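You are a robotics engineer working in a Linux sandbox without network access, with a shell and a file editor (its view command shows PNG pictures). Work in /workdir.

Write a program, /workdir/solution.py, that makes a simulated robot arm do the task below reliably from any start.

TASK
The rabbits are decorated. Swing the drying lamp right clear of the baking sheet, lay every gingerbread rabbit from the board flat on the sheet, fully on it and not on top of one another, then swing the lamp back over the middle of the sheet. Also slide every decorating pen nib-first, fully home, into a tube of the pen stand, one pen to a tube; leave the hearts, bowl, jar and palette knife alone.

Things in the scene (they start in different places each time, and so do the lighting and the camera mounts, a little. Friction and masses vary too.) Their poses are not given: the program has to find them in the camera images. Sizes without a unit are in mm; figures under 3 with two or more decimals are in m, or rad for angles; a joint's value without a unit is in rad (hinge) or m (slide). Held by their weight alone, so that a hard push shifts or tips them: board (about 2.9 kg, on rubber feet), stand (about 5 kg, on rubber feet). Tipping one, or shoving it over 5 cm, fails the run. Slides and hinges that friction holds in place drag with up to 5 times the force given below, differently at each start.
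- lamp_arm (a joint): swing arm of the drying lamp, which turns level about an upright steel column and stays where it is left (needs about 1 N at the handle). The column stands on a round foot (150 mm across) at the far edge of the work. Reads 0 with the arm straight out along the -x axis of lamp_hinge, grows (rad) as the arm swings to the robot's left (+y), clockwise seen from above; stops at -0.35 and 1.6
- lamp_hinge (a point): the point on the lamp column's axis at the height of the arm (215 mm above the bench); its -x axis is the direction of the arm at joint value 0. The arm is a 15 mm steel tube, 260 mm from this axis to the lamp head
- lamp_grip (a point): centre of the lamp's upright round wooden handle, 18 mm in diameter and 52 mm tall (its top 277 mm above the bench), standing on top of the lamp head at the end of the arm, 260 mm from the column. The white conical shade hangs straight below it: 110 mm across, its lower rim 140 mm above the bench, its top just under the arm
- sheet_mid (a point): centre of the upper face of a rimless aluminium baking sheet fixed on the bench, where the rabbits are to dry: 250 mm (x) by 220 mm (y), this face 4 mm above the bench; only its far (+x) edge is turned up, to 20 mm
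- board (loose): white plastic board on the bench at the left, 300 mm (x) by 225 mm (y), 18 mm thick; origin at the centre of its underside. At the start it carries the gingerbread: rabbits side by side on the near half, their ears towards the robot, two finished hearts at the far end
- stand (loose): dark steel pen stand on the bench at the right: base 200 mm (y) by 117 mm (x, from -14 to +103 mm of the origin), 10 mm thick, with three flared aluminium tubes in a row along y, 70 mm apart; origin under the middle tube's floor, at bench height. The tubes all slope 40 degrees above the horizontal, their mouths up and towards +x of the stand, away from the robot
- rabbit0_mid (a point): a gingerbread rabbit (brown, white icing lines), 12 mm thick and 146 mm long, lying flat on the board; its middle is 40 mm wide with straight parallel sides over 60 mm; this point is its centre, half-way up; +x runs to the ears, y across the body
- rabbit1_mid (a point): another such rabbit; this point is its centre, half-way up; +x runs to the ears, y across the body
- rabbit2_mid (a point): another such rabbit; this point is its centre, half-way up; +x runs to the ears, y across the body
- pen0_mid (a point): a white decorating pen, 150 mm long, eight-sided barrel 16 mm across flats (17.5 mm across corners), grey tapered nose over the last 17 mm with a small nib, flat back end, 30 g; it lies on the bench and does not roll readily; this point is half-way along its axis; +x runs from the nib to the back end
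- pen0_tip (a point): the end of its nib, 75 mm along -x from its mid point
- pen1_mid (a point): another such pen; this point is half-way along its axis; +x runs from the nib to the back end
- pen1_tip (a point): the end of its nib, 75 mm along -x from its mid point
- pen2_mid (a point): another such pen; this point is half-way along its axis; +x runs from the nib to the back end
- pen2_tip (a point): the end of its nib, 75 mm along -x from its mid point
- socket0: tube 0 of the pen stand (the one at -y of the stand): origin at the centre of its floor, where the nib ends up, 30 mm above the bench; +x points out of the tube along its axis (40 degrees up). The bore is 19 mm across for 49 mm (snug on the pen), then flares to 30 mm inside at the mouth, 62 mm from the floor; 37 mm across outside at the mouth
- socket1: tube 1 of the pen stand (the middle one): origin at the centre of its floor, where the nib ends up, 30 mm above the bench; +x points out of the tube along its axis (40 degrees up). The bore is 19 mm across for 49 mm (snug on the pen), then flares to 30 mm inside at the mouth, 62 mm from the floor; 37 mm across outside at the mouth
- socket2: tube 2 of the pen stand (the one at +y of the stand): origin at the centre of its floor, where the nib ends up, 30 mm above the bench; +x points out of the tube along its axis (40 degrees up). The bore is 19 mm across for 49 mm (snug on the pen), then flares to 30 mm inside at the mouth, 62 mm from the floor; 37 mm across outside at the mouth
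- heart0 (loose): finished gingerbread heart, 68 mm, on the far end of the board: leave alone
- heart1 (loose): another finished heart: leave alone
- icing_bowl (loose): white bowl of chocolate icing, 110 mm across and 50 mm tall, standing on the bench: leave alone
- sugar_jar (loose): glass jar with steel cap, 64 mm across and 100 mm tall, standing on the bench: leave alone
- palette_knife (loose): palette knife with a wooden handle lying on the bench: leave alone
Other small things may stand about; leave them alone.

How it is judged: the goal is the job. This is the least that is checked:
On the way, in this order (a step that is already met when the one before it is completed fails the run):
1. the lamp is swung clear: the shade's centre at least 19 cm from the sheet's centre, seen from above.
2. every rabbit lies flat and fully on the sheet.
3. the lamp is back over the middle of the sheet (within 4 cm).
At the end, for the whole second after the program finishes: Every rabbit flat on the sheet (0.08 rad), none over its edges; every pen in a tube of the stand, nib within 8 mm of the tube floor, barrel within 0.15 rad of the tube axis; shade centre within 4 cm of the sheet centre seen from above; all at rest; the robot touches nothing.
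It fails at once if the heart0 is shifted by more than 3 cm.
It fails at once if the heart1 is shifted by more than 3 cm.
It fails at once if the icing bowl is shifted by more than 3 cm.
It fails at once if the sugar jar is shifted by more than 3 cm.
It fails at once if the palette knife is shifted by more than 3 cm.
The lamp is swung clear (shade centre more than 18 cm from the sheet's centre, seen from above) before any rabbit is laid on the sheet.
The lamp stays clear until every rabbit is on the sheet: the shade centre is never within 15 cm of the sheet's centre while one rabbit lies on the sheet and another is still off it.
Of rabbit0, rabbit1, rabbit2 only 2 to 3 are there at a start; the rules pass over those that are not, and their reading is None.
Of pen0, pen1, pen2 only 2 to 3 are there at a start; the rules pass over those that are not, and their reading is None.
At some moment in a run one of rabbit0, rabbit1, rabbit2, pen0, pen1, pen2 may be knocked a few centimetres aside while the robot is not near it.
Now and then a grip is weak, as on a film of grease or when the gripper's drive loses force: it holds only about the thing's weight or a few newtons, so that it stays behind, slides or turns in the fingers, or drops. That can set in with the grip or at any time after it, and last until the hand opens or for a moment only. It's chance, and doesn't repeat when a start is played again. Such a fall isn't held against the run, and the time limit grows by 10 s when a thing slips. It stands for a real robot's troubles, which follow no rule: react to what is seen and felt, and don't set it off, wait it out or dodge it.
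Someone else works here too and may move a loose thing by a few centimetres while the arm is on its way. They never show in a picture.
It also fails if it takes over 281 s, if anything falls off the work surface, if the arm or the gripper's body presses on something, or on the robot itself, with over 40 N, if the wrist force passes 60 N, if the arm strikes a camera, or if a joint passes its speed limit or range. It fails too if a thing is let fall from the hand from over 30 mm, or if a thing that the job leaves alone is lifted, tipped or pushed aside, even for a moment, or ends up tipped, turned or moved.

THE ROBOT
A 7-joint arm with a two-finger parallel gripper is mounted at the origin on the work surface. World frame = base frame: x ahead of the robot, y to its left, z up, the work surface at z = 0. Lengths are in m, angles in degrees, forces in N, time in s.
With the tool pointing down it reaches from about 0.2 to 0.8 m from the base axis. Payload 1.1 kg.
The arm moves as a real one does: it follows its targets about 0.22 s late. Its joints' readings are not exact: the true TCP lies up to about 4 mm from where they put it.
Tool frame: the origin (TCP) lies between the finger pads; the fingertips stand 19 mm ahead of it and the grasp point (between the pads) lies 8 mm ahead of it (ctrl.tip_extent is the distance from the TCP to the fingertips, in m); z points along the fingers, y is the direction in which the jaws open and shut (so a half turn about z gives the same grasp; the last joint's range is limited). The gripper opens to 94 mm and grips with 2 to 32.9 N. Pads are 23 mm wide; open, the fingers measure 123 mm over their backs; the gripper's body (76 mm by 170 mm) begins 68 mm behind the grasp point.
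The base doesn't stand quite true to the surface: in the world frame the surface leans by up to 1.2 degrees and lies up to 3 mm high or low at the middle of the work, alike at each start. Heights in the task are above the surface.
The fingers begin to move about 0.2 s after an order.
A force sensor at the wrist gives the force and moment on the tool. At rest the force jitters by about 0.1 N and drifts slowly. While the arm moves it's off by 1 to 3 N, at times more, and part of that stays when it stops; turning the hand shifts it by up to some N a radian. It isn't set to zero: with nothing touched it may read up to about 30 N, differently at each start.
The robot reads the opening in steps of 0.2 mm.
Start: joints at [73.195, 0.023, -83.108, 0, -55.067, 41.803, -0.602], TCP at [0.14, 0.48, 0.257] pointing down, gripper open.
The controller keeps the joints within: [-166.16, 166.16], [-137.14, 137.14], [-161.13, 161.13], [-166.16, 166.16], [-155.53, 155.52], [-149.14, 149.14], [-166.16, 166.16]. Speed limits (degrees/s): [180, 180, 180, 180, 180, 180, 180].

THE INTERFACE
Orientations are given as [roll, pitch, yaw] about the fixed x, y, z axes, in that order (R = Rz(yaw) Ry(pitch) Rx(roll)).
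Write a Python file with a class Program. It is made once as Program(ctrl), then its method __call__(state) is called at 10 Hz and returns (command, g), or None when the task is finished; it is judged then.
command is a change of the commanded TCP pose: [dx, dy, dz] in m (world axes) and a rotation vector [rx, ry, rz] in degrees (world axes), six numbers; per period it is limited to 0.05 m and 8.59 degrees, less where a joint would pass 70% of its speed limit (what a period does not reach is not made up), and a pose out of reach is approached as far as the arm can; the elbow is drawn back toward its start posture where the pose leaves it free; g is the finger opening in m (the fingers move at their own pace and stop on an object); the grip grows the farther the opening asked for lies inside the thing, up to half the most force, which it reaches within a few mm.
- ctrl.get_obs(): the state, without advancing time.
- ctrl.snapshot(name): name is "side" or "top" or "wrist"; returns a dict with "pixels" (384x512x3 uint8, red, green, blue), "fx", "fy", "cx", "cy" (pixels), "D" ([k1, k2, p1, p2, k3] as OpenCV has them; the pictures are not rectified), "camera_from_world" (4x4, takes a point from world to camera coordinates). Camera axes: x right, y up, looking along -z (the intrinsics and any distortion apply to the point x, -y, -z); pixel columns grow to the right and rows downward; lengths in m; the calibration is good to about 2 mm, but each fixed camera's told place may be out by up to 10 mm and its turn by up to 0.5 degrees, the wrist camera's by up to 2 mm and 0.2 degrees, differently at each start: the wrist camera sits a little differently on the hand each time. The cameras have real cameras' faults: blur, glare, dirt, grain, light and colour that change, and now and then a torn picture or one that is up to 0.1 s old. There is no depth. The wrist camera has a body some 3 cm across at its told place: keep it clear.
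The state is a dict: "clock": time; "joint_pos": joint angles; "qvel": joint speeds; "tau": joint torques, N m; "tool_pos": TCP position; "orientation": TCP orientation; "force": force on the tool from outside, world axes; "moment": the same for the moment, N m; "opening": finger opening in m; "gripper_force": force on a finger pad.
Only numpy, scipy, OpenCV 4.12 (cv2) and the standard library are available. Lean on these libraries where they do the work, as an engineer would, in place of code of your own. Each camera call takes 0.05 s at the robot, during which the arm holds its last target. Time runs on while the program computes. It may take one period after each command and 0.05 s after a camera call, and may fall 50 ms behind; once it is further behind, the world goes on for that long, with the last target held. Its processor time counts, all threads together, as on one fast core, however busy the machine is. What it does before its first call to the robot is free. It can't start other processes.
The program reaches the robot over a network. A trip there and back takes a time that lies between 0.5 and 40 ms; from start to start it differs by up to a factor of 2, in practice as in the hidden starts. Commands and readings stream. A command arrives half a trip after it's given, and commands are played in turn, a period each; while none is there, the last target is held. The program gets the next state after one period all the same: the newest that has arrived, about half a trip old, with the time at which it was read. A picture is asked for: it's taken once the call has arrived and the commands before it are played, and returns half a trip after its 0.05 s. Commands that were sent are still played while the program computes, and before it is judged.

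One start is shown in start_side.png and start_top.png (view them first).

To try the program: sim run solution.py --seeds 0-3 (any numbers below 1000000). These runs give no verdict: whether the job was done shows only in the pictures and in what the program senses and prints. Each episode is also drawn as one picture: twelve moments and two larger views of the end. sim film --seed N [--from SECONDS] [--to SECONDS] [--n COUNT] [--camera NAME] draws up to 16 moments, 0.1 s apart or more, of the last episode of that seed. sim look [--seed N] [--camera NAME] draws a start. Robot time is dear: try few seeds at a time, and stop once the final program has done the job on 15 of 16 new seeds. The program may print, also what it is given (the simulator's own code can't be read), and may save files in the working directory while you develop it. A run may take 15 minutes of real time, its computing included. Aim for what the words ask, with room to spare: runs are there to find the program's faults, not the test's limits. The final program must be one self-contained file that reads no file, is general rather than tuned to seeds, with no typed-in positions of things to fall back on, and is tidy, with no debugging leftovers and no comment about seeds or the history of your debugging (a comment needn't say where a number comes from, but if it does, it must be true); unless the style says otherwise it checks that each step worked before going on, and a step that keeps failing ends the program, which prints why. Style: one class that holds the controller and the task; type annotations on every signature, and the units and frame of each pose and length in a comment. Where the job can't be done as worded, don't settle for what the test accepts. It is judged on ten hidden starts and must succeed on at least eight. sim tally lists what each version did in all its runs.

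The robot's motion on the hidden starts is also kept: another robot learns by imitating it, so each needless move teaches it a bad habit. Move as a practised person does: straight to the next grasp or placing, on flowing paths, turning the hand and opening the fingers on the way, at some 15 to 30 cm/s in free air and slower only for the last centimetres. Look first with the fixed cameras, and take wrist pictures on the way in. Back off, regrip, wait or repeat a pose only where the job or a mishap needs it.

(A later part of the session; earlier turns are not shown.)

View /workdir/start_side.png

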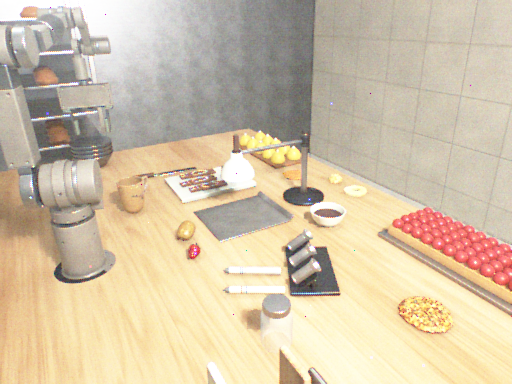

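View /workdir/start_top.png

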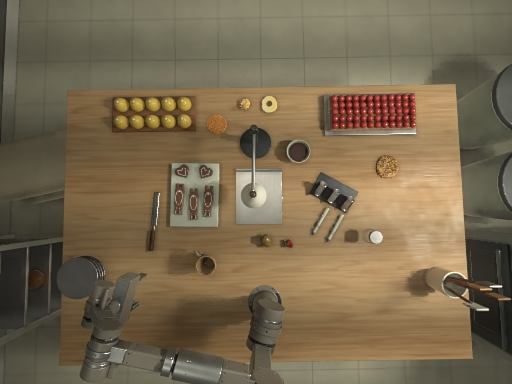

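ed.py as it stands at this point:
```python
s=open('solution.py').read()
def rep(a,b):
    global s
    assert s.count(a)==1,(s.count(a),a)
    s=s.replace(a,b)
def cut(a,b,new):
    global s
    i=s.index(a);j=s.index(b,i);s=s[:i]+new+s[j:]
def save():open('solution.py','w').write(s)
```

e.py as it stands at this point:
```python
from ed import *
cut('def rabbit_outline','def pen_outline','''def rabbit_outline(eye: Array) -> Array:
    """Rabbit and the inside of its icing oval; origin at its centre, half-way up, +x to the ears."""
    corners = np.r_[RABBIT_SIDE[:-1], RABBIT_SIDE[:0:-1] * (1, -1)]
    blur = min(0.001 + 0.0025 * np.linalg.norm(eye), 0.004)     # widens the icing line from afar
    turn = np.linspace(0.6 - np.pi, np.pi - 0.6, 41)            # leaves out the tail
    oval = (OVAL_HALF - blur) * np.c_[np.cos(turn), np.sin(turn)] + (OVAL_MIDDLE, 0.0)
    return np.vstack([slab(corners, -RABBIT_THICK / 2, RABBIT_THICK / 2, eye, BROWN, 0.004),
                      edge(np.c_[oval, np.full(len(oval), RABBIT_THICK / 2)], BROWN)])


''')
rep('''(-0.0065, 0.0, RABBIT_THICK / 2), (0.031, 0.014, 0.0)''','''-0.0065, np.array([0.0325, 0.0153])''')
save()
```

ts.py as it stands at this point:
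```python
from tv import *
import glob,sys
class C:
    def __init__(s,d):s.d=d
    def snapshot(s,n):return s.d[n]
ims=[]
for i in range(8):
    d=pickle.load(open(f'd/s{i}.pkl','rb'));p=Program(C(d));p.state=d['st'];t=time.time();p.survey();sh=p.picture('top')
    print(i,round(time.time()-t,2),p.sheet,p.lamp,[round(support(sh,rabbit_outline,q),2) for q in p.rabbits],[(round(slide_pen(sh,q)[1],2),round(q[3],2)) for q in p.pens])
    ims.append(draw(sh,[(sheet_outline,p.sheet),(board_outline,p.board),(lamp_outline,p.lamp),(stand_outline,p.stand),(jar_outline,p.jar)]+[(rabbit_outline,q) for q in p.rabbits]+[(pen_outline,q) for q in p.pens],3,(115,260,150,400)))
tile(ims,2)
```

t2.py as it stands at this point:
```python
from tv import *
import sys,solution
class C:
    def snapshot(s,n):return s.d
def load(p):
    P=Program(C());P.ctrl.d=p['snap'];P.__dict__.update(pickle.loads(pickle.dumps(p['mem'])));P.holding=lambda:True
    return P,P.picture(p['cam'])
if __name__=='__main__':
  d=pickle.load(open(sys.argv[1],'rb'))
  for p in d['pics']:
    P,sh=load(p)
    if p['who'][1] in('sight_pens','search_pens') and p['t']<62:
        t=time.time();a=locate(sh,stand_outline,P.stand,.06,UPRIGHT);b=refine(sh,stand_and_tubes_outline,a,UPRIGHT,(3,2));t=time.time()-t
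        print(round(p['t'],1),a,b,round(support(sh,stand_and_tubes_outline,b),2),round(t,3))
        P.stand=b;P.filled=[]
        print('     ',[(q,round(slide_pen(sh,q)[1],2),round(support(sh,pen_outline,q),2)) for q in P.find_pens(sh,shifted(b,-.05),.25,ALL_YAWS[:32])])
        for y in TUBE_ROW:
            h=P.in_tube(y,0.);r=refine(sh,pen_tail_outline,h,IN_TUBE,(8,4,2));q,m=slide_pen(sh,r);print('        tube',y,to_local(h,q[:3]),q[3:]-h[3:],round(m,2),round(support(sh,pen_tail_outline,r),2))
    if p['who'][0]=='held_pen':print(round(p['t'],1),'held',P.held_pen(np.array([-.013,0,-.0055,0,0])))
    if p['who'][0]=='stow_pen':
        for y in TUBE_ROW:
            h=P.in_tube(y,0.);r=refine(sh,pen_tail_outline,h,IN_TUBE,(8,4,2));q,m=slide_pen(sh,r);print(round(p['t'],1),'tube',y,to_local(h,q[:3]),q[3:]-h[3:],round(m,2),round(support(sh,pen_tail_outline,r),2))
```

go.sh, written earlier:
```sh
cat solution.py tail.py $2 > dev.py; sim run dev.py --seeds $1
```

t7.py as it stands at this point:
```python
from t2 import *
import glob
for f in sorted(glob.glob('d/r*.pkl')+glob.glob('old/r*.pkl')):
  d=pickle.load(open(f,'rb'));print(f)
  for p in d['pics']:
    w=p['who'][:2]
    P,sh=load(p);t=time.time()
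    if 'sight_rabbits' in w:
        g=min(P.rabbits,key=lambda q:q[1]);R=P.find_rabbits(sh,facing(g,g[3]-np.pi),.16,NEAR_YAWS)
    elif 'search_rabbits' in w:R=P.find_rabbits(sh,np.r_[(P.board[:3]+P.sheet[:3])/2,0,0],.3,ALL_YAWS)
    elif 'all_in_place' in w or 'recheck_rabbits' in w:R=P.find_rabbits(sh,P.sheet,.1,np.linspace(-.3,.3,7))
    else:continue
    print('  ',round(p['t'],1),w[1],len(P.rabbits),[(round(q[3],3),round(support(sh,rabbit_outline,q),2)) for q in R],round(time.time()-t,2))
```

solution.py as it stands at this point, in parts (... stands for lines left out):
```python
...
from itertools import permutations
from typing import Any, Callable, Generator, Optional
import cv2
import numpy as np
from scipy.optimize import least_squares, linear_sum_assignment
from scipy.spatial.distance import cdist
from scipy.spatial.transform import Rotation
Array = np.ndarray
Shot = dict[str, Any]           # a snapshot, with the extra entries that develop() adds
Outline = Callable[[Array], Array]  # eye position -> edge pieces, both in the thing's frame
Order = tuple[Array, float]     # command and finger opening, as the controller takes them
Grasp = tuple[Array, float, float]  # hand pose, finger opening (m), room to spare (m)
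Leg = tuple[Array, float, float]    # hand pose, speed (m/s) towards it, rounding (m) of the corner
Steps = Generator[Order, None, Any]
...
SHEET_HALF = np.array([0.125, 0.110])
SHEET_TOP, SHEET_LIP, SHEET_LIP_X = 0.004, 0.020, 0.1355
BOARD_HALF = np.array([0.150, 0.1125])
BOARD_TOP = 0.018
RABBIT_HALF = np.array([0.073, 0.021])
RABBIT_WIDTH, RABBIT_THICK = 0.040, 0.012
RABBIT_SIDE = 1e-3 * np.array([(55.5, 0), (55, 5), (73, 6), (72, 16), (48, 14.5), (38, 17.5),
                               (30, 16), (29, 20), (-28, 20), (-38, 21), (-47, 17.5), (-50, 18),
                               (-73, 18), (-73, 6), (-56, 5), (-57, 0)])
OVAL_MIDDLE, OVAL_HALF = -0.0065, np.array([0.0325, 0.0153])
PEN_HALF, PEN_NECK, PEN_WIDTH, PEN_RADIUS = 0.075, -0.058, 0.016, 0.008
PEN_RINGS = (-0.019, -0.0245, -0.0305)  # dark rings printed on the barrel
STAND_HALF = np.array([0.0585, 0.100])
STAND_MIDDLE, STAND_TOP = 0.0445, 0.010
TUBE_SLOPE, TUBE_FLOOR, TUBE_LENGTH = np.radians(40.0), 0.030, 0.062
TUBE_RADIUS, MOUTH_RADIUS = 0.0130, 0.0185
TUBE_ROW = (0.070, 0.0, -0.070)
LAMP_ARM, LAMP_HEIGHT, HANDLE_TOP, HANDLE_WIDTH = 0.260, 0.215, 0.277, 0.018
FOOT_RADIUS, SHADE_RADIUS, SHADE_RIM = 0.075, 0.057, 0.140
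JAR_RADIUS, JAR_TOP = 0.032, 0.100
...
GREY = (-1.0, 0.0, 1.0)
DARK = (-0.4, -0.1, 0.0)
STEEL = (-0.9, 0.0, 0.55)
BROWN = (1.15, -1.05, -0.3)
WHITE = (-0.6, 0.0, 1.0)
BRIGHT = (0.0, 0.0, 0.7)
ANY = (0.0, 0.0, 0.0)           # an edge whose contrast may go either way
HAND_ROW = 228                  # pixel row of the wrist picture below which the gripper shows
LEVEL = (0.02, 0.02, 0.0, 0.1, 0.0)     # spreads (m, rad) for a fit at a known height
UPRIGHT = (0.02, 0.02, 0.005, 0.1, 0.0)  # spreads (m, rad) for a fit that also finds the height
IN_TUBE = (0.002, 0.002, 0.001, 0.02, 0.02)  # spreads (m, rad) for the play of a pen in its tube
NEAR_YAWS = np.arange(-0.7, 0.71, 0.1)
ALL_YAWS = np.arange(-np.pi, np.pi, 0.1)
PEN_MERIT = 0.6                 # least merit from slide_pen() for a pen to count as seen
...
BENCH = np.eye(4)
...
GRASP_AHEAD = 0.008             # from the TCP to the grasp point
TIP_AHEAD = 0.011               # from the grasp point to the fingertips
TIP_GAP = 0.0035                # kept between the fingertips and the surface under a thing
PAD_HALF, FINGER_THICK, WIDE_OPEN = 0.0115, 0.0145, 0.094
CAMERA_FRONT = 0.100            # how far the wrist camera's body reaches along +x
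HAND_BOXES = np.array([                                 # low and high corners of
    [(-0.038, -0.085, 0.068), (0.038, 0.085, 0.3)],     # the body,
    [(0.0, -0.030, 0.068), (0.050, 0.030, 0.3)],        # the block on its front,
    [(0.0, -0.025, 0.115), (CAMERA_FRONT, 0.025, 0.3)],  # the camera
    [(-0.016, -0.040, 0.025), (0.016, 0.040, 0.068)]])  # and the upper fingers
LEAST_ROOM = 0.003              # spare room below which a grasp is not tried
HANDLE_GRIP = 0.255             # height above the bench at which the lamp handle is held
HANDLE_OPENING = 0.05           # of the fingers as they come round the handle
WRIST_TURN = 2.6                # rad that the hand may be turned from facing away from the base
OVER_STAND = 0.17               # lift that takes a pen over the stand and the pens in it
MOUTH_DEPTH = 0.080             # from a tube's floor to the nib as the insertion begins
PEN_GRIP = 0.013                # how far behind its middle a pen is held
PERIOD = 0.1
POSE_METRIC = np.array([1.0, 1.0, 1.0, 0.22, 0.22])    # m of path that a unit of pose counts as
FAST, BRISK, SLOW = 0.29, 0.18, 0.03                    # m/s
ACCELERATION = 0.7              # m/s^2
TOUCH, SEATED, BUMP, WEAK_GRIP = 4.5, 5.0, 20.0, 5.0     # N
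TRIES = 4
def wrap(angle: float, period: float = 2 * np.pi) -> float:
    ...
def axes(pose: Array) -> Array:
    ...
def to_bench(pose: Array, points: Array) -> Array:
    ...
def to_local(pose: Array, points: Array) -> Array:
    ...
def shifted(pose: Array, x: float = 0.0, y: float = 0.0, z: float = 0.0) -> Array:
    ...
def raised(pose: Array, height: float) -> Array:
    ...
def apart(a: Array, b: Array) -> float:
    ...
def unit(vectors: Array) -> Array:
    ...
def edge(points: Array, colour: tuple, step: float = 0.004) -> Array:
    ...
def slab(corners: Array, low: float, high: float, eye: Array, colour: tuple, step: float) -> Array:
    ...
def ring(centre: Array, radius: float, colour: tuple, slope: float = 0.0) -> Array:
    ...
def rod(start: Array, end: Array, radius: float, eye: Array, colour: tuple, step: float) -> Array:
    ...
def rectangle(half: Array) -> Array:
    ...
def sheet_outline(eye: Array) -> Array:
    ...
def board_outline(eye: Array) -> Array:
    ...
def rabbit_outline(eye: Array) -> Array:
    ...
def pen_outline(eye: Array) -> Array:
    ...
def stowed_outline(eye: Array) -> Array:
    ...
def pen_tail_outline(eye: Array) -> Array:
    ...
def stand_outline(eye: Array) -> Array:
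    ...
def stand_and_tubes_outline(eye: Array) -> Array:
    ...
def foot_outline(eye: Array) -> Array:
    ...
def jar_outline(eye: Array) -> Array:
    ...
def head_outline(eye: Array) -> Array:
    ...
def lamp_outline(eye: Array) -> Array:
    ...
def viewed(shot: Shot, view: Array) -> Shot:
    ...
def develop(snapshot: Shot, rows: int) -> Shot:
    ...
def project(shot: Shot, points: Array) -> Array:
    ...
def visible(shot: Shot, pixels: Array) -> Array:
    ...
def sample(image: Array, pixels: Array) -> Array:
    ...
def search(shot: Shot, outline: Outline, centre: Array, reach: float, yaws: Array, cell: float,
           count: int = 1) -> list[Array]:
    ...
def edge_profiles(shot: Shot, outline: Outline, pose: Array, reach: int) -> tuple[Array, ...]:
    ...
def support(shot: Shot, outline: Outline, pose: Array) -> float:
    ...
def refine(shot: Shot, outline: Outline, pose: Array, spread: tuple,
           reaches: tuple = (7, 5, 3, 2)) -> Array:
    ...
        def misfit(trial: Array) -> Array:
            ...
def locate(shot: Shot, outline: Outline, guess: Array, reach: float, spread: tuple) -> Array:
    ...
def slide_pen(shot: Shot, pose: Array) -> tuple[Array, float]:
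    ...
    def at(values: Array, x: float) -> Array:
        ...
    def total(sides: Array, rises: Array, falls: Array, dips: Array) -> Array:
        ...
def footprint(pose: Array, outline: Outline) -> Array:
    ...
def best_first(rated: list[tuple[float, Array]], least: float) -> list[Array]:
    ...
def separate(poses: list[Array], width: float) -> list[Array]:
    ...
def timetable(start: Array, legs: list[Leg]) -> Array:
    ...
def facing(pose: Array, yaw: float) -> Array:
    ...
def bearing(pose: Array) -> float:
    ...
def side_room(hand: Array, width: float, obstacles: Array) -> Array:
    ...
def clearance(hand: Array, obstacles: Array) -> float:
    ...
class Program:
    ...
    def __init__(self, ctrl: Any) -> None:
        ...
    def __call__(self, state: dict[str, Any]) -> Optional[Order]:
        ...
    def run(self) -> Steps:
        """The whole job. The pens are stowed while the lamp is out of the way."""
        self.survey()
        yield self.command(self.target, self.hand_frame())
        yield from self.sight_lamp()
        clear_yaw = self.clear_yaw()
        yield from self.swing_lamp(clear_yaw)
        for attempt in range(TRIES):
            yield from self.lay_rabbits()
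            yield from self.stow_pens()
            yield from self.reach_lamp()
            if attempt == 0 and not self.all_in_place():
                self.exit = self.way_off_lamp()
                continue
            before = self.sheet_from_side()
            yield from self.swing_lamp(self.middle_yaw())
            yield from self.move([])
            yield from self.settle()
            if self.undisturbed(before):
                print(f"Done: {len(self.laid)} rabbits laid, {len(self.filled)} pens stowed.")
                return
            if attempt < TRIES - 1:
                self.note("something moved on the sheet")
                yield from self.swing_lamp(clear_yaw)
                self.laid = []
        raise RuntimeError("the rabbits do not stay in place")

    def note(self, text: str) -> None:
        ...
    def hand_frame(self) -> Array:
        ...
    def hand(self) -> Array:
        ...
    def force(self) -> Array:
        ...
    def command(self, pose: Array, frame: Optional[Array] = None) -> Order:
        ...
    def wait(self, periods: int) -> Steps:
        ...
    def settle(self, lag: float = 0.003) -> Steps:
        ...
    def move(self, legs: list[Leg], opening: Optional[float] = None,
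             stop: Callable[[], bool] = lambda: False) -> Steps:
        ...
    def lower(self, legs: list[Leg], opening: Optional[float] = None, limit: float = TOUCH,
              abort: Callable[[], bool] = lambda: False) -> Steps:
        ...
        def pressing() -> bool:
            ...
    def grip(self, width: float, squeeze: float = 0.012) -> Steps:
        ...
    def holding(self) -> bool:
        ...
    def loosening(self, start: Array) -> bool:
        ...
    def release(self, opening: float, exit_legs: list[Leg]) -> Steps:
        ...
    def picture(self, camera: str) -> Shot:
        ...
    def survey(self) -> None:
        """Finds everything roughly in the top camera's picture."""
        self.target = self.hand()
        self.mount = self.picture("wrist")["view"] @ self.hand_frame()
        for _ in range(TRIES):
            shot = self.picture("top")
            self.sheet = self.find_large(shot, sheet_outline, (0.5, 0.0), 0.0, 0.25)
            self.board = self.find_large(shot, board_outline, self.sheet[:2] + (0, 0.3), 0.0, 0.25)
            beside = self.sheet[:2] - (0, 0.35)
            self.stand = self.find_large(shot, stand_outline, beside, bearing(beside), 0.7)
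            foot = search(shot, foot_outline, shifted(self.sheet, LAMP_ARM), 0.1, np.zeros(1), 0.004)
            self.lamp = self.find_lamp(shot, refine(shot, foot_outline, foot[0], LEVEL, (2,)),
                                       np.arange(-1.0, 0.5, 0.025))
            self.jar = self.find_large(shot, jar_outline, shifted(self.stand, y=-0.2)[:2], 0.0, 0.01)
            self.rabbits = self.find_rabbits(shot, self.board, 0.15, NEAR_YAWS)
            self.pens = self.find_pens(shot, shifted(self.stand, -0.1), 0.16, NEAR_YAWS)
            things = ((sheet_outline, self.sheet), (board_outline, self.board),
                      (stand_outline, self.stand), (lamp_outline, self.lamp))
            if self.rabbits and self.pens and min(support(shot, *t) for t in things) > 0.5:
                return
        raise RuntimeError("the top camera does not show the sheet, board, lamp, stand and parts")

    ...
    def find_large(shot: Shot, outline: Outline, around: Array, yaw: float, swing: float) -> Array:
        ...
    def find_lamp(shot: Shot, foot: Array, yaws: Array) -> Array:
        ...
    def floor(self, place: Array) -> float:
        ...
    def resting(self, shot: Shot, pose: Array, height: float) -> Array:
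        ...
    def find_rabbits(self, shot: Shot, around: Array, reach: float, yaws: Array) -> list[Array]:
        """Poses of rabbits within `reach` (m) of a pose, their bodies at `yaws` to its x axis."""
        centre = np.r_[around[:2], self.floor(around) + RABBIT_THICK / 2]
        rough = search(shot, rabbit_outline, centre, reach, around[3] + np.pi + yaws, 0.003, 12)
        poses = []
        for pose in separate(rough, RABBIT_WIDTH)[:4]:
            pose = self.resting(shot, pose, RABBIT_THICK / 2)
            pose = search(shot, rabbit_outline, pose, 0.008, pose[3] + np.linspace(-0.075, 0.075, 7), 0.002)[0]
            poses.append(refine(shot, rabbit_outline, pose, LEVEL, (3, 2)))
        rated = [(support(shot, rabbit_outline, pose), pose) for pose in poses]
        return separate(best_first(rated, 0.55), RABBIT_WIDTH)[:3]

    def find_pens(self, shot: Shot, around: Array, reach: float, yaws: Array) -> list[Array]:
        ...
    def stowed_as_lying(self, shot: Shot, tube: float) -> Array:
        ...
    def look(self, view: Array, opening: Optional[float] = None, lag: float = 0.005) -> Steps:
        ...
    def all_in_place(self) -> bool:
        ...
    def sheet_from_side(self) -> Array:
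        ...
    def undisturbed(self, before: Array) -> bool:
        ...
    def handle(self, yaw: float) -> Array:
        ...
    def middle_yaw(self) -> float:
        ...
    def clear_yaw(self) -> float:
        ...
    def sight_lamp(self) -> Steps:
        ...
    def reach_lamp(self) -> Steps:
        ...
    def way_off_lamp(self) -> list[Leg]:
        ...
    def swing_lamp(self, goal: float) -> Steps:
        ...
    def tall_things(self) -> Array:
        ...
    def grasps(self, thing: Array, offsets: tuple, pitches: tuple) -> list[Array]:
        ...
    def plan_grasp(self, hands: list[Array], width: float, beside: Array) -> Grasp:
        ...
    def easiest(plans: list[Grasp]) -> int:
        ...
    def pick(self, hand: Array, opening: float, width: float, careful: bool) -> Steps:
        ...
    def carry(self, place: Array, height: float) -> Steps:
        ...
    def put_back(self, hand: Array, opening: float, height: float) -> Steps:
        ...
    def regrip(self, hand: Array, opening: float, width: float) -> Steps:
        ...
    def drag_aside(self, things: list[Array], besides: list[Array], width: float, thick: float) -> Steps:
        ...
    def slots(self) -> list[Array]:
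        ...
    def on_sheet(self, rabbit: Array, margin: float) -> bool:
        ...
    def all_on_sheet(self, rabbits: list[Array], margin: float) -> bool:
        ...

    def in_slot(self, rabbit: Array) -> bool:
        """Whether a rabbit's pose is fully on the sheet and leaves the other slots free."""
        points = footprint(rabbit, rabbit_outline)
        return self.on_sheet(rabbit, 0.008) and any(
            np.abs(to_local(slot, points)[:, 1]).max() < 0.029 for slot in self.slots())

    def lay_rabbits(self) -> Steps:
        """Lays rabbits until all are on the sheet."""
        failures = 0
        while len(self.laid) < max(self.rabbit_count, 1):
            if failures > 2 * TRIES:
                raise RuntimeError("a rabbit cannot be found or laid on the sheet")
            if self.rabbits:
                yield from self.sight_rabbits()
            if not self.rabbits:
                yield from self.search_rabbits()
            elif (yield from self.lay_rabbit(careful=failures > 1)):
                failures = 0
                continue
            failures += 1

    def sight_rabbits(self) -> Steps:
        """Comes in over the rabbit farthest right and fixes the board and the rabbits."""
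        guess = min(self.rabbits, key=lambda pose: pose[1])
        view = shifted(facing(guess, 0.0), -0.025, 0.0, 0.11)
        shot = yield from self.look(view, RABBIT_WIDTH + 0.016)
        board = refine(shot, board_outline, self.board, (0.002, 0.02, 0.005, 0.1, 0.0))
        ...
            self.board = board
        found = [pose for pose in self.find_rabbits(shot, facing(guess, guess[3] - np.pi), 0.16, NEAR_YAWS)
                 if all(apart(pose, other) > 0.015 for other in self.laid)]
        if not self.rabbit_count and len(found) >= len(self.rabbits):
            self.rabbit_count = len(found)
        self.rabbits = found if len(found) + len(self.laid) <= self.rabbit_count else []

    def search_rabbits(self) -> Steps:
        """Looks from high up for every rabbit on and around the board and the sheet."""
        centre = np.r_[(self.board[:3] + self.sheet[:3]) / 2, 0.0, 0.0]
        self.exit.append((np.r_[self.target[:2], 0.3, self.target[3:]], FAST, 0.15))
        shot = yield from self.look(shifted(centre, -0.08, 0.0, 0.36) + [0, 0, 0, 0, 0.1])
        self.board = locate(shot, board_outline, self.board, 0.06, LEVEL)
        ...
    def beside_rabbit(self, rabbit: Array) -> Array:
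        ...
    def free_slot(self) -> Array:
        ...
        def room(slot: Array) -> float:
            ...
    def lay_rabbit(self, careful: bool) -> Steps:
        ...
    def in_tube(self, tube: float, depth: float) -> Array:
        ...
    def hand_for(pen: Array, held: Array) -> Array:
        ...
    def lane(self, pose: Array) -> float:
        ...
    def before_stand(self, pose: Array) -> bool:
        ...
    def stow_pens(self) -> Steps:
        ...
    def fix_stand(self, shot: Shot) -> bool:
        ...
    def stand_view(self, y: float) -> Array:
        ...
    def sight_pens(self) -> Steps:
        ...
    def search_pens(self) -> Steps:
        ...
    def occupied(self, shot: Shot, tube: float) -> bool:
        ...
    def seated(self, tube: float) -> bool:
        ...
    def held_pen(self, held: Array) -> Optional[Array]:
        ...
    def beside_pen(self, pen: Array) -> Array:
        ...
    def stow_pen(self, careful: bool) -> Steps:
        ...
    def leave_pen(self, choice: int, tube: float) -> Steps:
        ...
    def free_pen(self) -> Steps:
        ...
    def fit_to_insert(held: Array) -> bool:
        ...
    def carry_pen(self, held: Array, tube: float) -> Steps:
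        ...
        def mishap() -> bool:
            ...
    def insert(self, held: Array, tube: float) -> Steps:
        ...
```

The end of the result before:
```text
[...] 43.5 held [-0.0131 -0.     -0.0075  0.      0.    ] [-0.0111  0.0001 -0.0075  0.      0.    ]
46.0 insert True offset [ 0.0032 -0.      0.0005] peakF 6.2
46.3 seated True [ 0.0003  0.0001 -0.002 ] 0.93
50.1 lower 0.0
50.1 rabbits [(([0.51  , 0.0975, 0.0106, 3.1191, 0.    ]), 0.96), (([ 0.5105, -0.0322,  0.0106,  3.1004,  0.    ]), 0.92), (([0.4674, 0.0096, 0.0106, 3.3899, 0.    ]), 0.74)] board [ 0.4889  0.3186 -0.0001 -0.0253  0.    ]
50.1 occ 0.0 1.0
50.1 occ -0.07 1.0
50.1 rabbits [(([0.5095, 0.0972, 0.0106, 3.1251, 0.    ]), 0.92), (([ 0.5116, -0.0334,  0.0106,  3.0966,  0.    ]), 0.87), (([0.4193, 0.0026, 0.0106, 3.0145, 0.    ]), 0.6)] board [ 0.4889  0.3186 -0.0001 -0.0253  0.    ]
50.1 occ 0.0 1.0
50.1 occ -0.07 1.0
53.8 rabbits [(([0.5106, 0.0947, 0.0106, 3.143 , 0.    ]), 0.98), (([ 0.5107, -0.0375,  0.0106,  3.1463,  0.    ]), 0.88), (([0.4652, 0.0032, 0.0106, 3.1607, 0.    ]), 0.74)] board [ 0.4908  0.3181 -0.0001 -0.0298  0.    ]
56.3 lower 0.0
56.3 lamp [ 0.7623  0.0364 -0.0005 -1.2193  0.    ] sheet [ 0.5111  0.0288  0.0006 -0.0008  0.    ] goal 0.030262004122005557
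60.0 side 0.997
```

```bash
cd /workdir && cat > e.py <<'E'
from ed import *
rep("self.find_rabbits(shot, self.board, 0.15, NEAR_YAWS)","self.find_rabbits(shot, shifted(self.board, -0.04), 0.095, NEAR_YAWS)")
save()
E
python3 e.py; python3 ts.py | sed 's/np.float64//g' | cut -d']' -f3-; cat > t10.py <<'E'
from t2 import *
import glob
o=solution.best_first;S=[]
def bf(r,l):S.append(sorted(round(a,2) for a,_ in r));return o(r,l)
solution.best_first=bf
for f in sorted(glob.glob('d/r*.pkl')+glob.glob('old/r*.pkl')):
  d=pickle.load(open(f,'rb'))
  for p in d['pics']:
    w=p['who'][:2]
    P,sh=load(p)
    if 'sight_rabbits' in w:
        g=min(P.rabbits,key=lambda q:q[1]);R=P.find_rabbits(sh,facing(g,g[3]-np.pi),.16,NEAR_YAWS)
    elif 'search_rabbits' in w:R=P.find_rabbits(sh,np.r_[(P.board[:3]+P.sheet[:3])/2,0,0],.3,ALL_YAWS)
    elif 'lay_rabbit' in w: R=[P.find_rabbits(sh,s,.03,np.linspace(-.1,.1,5)) for s in [min(P.slots(),key=lambda s:apart(s,p['hand']))]]
    else:continue
    print(w[1][:6] if w[0]=='look' else w[0][:6],S[-1],end='; ')
  print()
E
python3 t10.py
```

```text
 [0.89, 0.85, 0.67] [(0.85, (-0.68)), (0.84, (-0.53))]
 [0.95, 0.95, 0.93] [(0.84, (-0.5)), (0.83, (-0.51)), (0.83, (-0.8))]
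 [0.91, 0.9, 0.87] [(0.85, (-0.82)), (0.84, (-0.44)), (0.81, (-0.85))]
 [0.94, 0.94] [(0.86, (-0.66)), (0.86, (-0.89)), (0.85, (-0.37))]
 [0.93, 0.92, 0.91] [(0.85, (-0.57)), (0.84, (-0.73))]
 [0.91, 0.91, 0.9] [(0.83, (-0.66)), (0.83, (-0.61)), (0.81, (-0.32))]
 [0.95, 0.93] [(0.85, (-0.73)), (0.85, (-0.48))]
 [0.91, 0.9, 0.9] [(0.86, (-0.44)), (0.85, (-0.62))]
sight_ [0.18, 0.23, 0.94, 0.99]; lay_ra [0.98]; sight_ [0.19, 0.25, 0.99]; lay_ra [0.98]; 
sight_ [0.15, 0.89, 0.96, 0.99]; lay_ra [1.0]; lay_ra [1.0]; sight_ [0.15, 0.24, 0.97, 0.99]; lay_ra [0.21, 0.99]; lay_ra [0.25, 0.99]; sight_ [0.14, 0.15, 0.17, 0.99]; sight_ [0.15, 0.16, 0.18, 0.99]; lay_ra [0.11, 0.21, 0.99]; search [0.34, 0.74, 0.78, 0.98]; sight_ [0.16, 0.85, 0.94, 0.98]; search [0.35, 0.75, 0.8, 0.98]; sight_ [0.12, 0.88, 0.96, 0.98]; search [0.35, 0.74, 0.82, 0.98]; sight_ [0.11, 0.84, 0.97, 0.98]; search [0.35, 0.75, 0.81, 0.98]; sight_ [0.12, 0.86, 0.96, 0.98]; search [0.35, 0.74, 0.79, 0.97]; search [0.36, 0.73, 0.8, 0.97]; sight_ [0.89, 0.91, 0.98]; search [0.36, 0.74, 0.76, 0.98]; sight_ [0.9, 0.9, 0.98]; sight_ [0.13, 0.91, 0.98, 0.99]; 
sight_ [0.15, 0.92, 0.98, 0.99]; lay_ra [0.98]; sight_ [0.15, 0.24, 0.97, 0.99]; lay_ra [0.21, 0.99]; sight_ [0.14, 0.15, 0.17, 0.99]; lay_ra [0.12, 0.21, 0.97]; search [0.33, 0.74, 0.88, 0.98]; 
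sight_ [0.12, 0.14, 0.98, 0.99]; lay_ra [0.23, 1.0]; sight_ [0.17, 0.22, 0.22, 0.99]; lay_ra [1.0]; 
sight_ [0.16, 0.92, 0.99, 1.0]; lay_ra [0.13, 0.19, 0.96]; sight_ [0.13, 0.18, 0.99, 1.0]; lay_ra [0.35, 0.68]; sight_ [0.13, 0.19, 0.99]; lay_ra [0.18, 0.3, 0.69]; 
sight_ [0.15, 0.93, 0.99, 1.0]; lay_ra [0.13, 0.97]; sight_ [0.15, 0.16, 0.98, 0.99]; lay_ra [0.2, 0.68]; sight_ [0.14, 0.22, 0.98]; lay_ra [0.13, 0.21, 0.69]; 
sight_ [0.96, 0.99, 0.99]; lay_ra [0.98]; sight_ [0.12, 0.15, 0.98, 0.99]; lay_ra [0.26, 0.99]; sight_ [0.18, 0.26, 0.99]; lay_ra [0.21, 0.35, 0.68]; 
sight_ [0.96, 0.99, 1.0]; lay_ra [0.14, 0.98]; sight_ [0.12, 0.17, 0.98, 0.99]; lay_ra [0.3, 0.66]; sight_ [0.17, 0.23, 0.99]; lay_ra [0.25, 0.34, 0.65]; 
sight_ [0.16, 0.91, 0.98, 0.99]; lay_ra [0.13, 0.67]; sight_ [0.11, 0.14, 0.96, 0.98]; lay_ra [0.19, 0.96]; sight_ [0.11, 0.15, 0.22, 0.97]; lay_ra [0.08, 0.2, 0.64]; 
sight_ [0.94, 0.97, 0.98]; lay_ra [0.2, 0.64]; sight_ [0.12, 0.28, 0.98, 1.0]; lay_ra [0.08, 0.27, 0.66]; sight_ [0.14, 0.19, 0.19, 0.99]; lay_ra [0.15, 0.24, 0.65]; search [0.2, 0.89, 0.93, 0.96]; sight_ [0.12, 0.78, 0.97, 0.99]; lay_ra [0.12, 0.25, 0.98];
```

```bash
cd /workdir && cat > t11.py <<'E'
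from t2 import *
ims=[]
for f in ('old/r8704_21809.pkl','d/r7003_22409.pkl'):
  d=pickle.load(open(f,'rb'))
  for p in d['pics']:
    if p['who'][0]=='lay_rabbit':
      P,sh=load(p);s=min(P.slots(),key=lambda s:apart(s,p['hand']));R=P.find_rabbits(sh,s,.03,np.linspace(-.1,.1,5))
      ims.append(draw(sh,[(rabbit_outline,R[0])],2,(0,260,100,400)));print(R[0]-s,np.round(edge_profiles(sh,rabbit_outline,R[0],1)[0].max(1),2))
tile(ims[:6],3)
E
python3 t11.py
```

View /workdir/d/a.png

```text
[ 0.0022 -0.0007  0.      3.1442  0.    ] [ 0.12  0.13  0.12  0.16  0.21  0.13  0.12  0.06  0.13  0.14  0.13  0.13  0.13  0.01  0.    0.    0.    0.01  0.09  0.12  0.09  0.01 -0.    0.04
  0.06  0.07  0.02  0.    0.    0.    0.01  0.11  0.11  0.1   0.12  0.12  0.04  0.16  0.14  0.18  0.05  0.14  0.1   0.12  0.26  0.3   0.3   0.28
  0.26  0.22  0.21  0.21  0.19  0.19]
[ 0.0018 -0.0007  0.      3.1435  0.    ] [0.15 0.16 0.15 0.12 0.13 0.11 0.13 0.11 0.14 0.12 0.12 0.14 0.12 0.02 0.   0.01 0.   0.01 0.12 0.12 0.12 0.01 0.01 0.05 0.07 0.1  0.01 0.   0.
 0.   0.02 0.11 0.12 0.11 0.11 0.11 0.12 0.15 0.12 0.2  0.03 0.13 0.11 0.13 0.25 0.27 0.3  0.28 0.25 0.21 0.21 0.2  0.2  0.18]
[ 0.0021 -0.0007  0.      3.1414  0.    ] [0.13 0.14 0.15 0.13 0.14 0.09 0.12 0.11 0.17 0.14 0.16 0.15 0.15 0.02 0.   0.   0.   0.01 0.11 0.12 0.14 0.02 0.01 0.04 0.04 0.08 0.01 0.   0.
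 0.   0.01 0.1  0.1  0.12 0.12 0.1  0.13 0.19 0.13 0.16 0.03 0.09 0.14 0.12 0.24 0.26 0.31 0.28 0.26 0.21 0.21 0.18 0.2  0.17]
[ 0.0011 -0.0003  0.      3.1447  0.    ] [0.21 0.15 0.15 0.13 0.13 0.17 0.03 0.08 0.12 0.17 0.16 0.14 0.15 0.13 0.18 0.15 0.13 0.06 0.15 0.14 0.1  0.14 0.15 0.04 0.08 0.06 0.11 0.15 0.17
 0.16 0.11 0.14 0.11 0.11 0.11 0.11 0.13 0.05 0.15 0.16 0.14 0.14 0.14 0.11 0.23 0.26 0.27 0.26 0.1  0.11 0.07 0.11]
[-0.0006 -0.0002  0.      3.1348  0.    ] [0.13 0.15 0.07 0.16 0.1  0.13 0.01 0.14 0.13 0.2  0.23 0.19 0.22 0.17 0.18 0.14 0.1  0.12 0.15 0.15 0.17 0.14 0.15 0.1  0.11 0.12 0.12 0.11 0.13
 0.13 0.14 0.18 0.16 0.14 0.14 0.13 0.19 0.18 0.02 0.18 0.14 0.2  0.18 0.15 0.1  0.16 0.2  0.23 0.1  0.12 0.07 0.09]
[ 0.0015 -0.0007  0.      3.1456  0.    ] [0.12 0.03 0.16 0.1  0.16 0.15 0.2  0.14 0.19 0.17 0.19 0.2  0.17 0.02 0.   0.01 0.   0.02 0.13 0.18 0.13 0.01 0.02 0.09 0.12 0.14 0.01 0.01 0.01
 0.   0.02 0.16 0.15 0.15 0.13 0.13 0.09 0.23 0.19 0.23 0.08 0.24 0.19 0.16 0.26 0.31 0.22 0.26 0.25 0.2  0.16 0.21 0.2  0.18]
[ 0.0021 -0.0007  0.      3.1393  0.    ] [0.1  0.15 0.08 0.17 0.1  0.19 0.21 0.19 0.15 0.15 0.18 0.16 0.18 0.18 0.01 0.   0.02 0.01 0.02 0.14 0.16 0.19 0.01 0.01 0.11 0.14 0.15 0.01 0.
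 0.02 0.   0.01 0.14 0.15 0.14 0.14 0.13 0.1  0.25 0.18 0.21 0.04 0.24 0.22 0.16 0.17 0.29 0.27 0.24 0.27 0.24 0.21 0.17 0.21 0.19 0.18]
```

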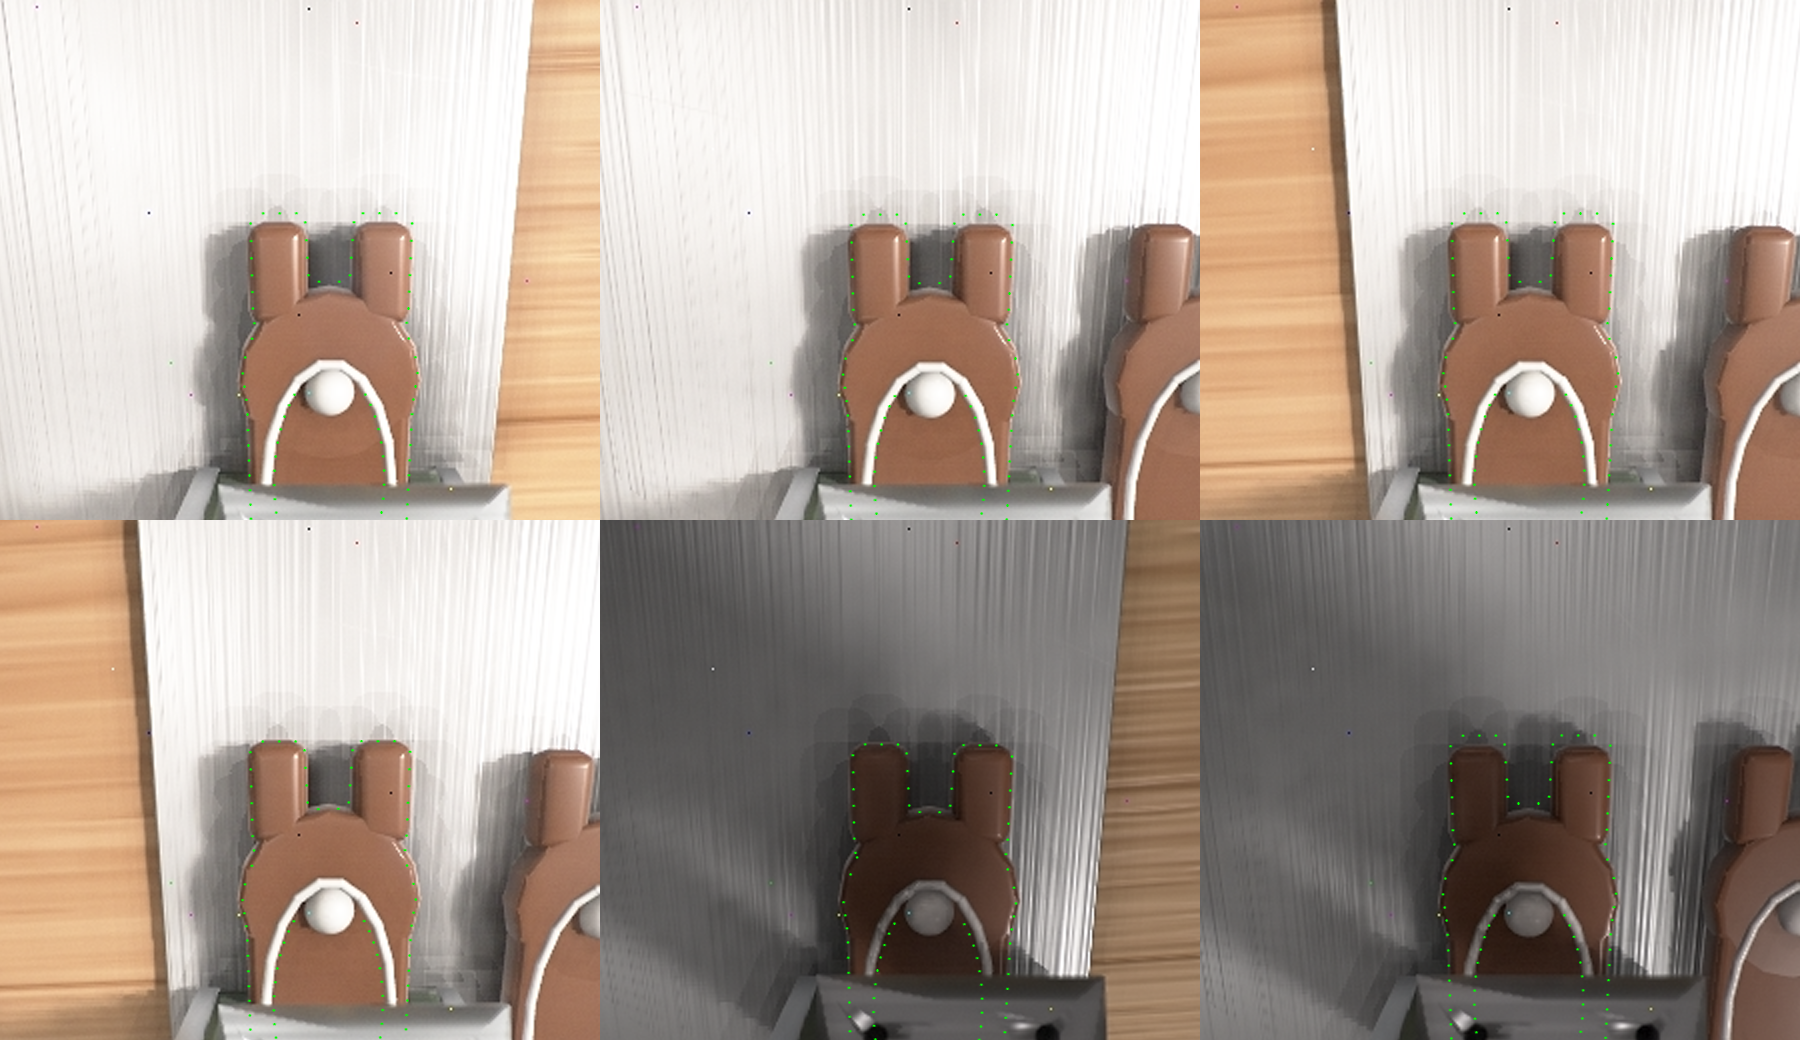

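```bash
cd /workdir && cat > e.py <<'E'
from ed import *
cut('''            pose = search(shot, rabbit_outline, pose, 0.008''','''        rated = [(support(shot, rabbit''','''            near = pose[3] + np.linspace(-0.12, 0.12, 9)
            pose = search(shot, rabbit_outline, pose, 0.01, near, 0.002)[0]
            pixels = int(0.004 * shot["fx"] / np.linalg.norm(pose[:3] - shot["eye"]))
            poses.append(refine(shot, rabbit_outline, pose, LEVEL, (max(pixels, 3), 2)))
''')
save()
E
python3 e.py; python3 t10.py | grep -o 'lay_ra[^;]*' | tr '\n' ' '; python3 t7.py | sed 's/np.float64//g' | grep -E 'run|search' | tr -d '()'; sh go.sh 8-11
```

```text
lay_ra [0.98] lay_ra [0.98] lay_ra [1.0] lay_ra [1.0] lay_ra [0.23, 0.99] lay_ra [0.22, 0.99] lay_ra [0.14, 0.22, 0.99] lay_ra [0.98] lay_ra [0.24, 0.99] lay_ra [0.11, 0.22, 0.97] lay_ra [0.24, 1.0] lay_ra [0.99] lay_ra [0.15, 0.24, 0.96] lay_ra [0.44, 0.96] lay_ra [0.14, 0.38, 0.97] lay_ra [0.15, 0.98] lay_ra [0.25, 0.98] lay_ra [0.13, 0.24, 0.97] lay_ra [0.97] lay_ra [0.31, 0.99] lay_ra [0.2, 0.3, 1.0] lay_ra [0.14, 0.95] lay_ra [0.21, 0.98] lay_ra [0.25, 0.37, 1.0] lay_ra [0.17, 0.98] lay_ra [0.23, 0.97] lay_ra [0.09, 0.23, 0.94] lay_ra [0.14, 0.98] lay_ra [0.13, 0.24, 0.98] lay_ra [0.17, 0.27, 0.97] lay_ra [0.11, 0.19, 0.98]    46.9 run 0 [3.31, 0.92, 3.122, 0.91] 0.08
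   46.9 run 0 [3.12, 0.91, 3.238, 0.69] 0.1
   53.8 run 0 [3.143, 0.92, 3.108, 0.86, 3.014, 0.61] 0.12
   53.8 run 0 [3.148, 0.89, 3.11, 0.89, 3.009, 0.59] 0.13
   57.4 search_rabbits 0 [3.148, 0.98, 3.127, 0.78, 3.163, 0.74] 0.48
   61.5 search_rabbits 0 [3.15, 0.98, 3.135, 0.8, 3.162, 0.75] 0.5
   65.5 search_rabbits 0 [3.149, 0.98, 3.139, 0.82, 3.161, 0.74] 0.46
   69.6 search_rabbits 0 [3.15, 0.98, 3.137, 0.81, 3.161, 0.75] 0.51
   73.7 search_rabbits 0 [3.148, 0.97, 3.137, 0.8, 3.161, 0.75] 0.47
   75.1 search_rabbits 0 [3.147, 0.97, 3.138, 0.81, 3.161, 0.73] 0.49
   79.1 search_rabbits 0 [3.148, 0.98, 3.147, 0.82, 3.162, 0.74] 0.49
   50.1 run 0 [3.117, 0.96, 3.1, 0.92, 2.982, 0.6] 0.11
   50.1 run 0 [3.126, 0.91, 3.096, 0.87, 3.016, 0.6] 0.13
   53.8 search_rabbits 0 [3.143, 0.98, 3.147, 0.88, 3.161, 0.74] 0.51
   52.7 run 0 [3.142, 0.91, 3.122, 0.9] 0.09
   64.1 run 0 [3.064, 0.91, 3.061, 0.91, 3.066, 0.9] 0.13
   56.7 run 0 [3.204, 0.91, 3.195, 0.91, 3.201, 0.91] 0.13
   56.3 run 0 [3.15, 0.91, 3.149, 0.9, 3.139, 0.89] 0.1
   59.8 run 0 [3.037, 0.93, 3.02, 0.91, 3.065, 0.9] 0.1
   67.3 run 0 [3.108, 0.87, 3.099, 0.77] 0.13
   70.8 search_rabbits 0 [3.099, 0.96, 3.098, 0.93, 3.093, 0.89] 0.51
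seed 8: ran (64.98 s, 0.72 s of it while the program computed)
  peaks (forces smoothed over 0.04 s; joint_speed as a share of its limit): {'wrist_N': 16.64, 'joint_speed': 0.4}; upsets: ['pen1 knocked at 16.1 s']
  printed:
    Done: 3 rabbits laid, 3 pens stowed.
    LOG d/r477_23287.pkl
seed 9: ran (71.88 s, 1.09 s of it while the program computed)
  peaks (forces smoothed over 0.04 s; joint_speed as a share of its limit): {'wrist_N': 19.44, 'joint_speed': 0.38}; upsets: ['pen2 knocked at 40.5 s']
  printed:
    12.7 s: the grip on the rabbit slipped
    Done: 3 rabbits laid, 3 pens stowed.
    LOG d/r21874_23310.pkl
seed 10: ran (65.49 s, 0.66 s of it while the program computed)
  peaks (forces smoothed over 0.04 s; joint_speed as a share of its limit): {'wrist_N': 14.43, 'joint_speed': 0.54}; upsets: ['rabbit2 knocked at 16.8 s']
  printed:
    Done: 3 rabbits laid, 3 pens stowed.
    LOG d/r61101_23270.pkl
seed 11: ran (65.96 s, 0.69 s of it while the program computed)
  peaks (forces smoothed over 0.04 s; joint_speed as a share of its limit): {'wrist_N': 14.54, 'joint_speed': 0.43}; upsets: ['pen1 knocked at 24.0 s']
  printed:
    Done: 3 rabbits laid, 3 pens stowed.
    LOG d/r33660_23274.pkl
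seed 8 drawn, picture: /workdir/pics/film_23_8.png
seed 9 drawn, picture: /workdir/pics/film_23_9.png
seed 10 drawn, picture: /workdir/pics/film_23_10.png
seed 11 drawn, picture: /workdir/pics/film_23_11.png
4 run
```

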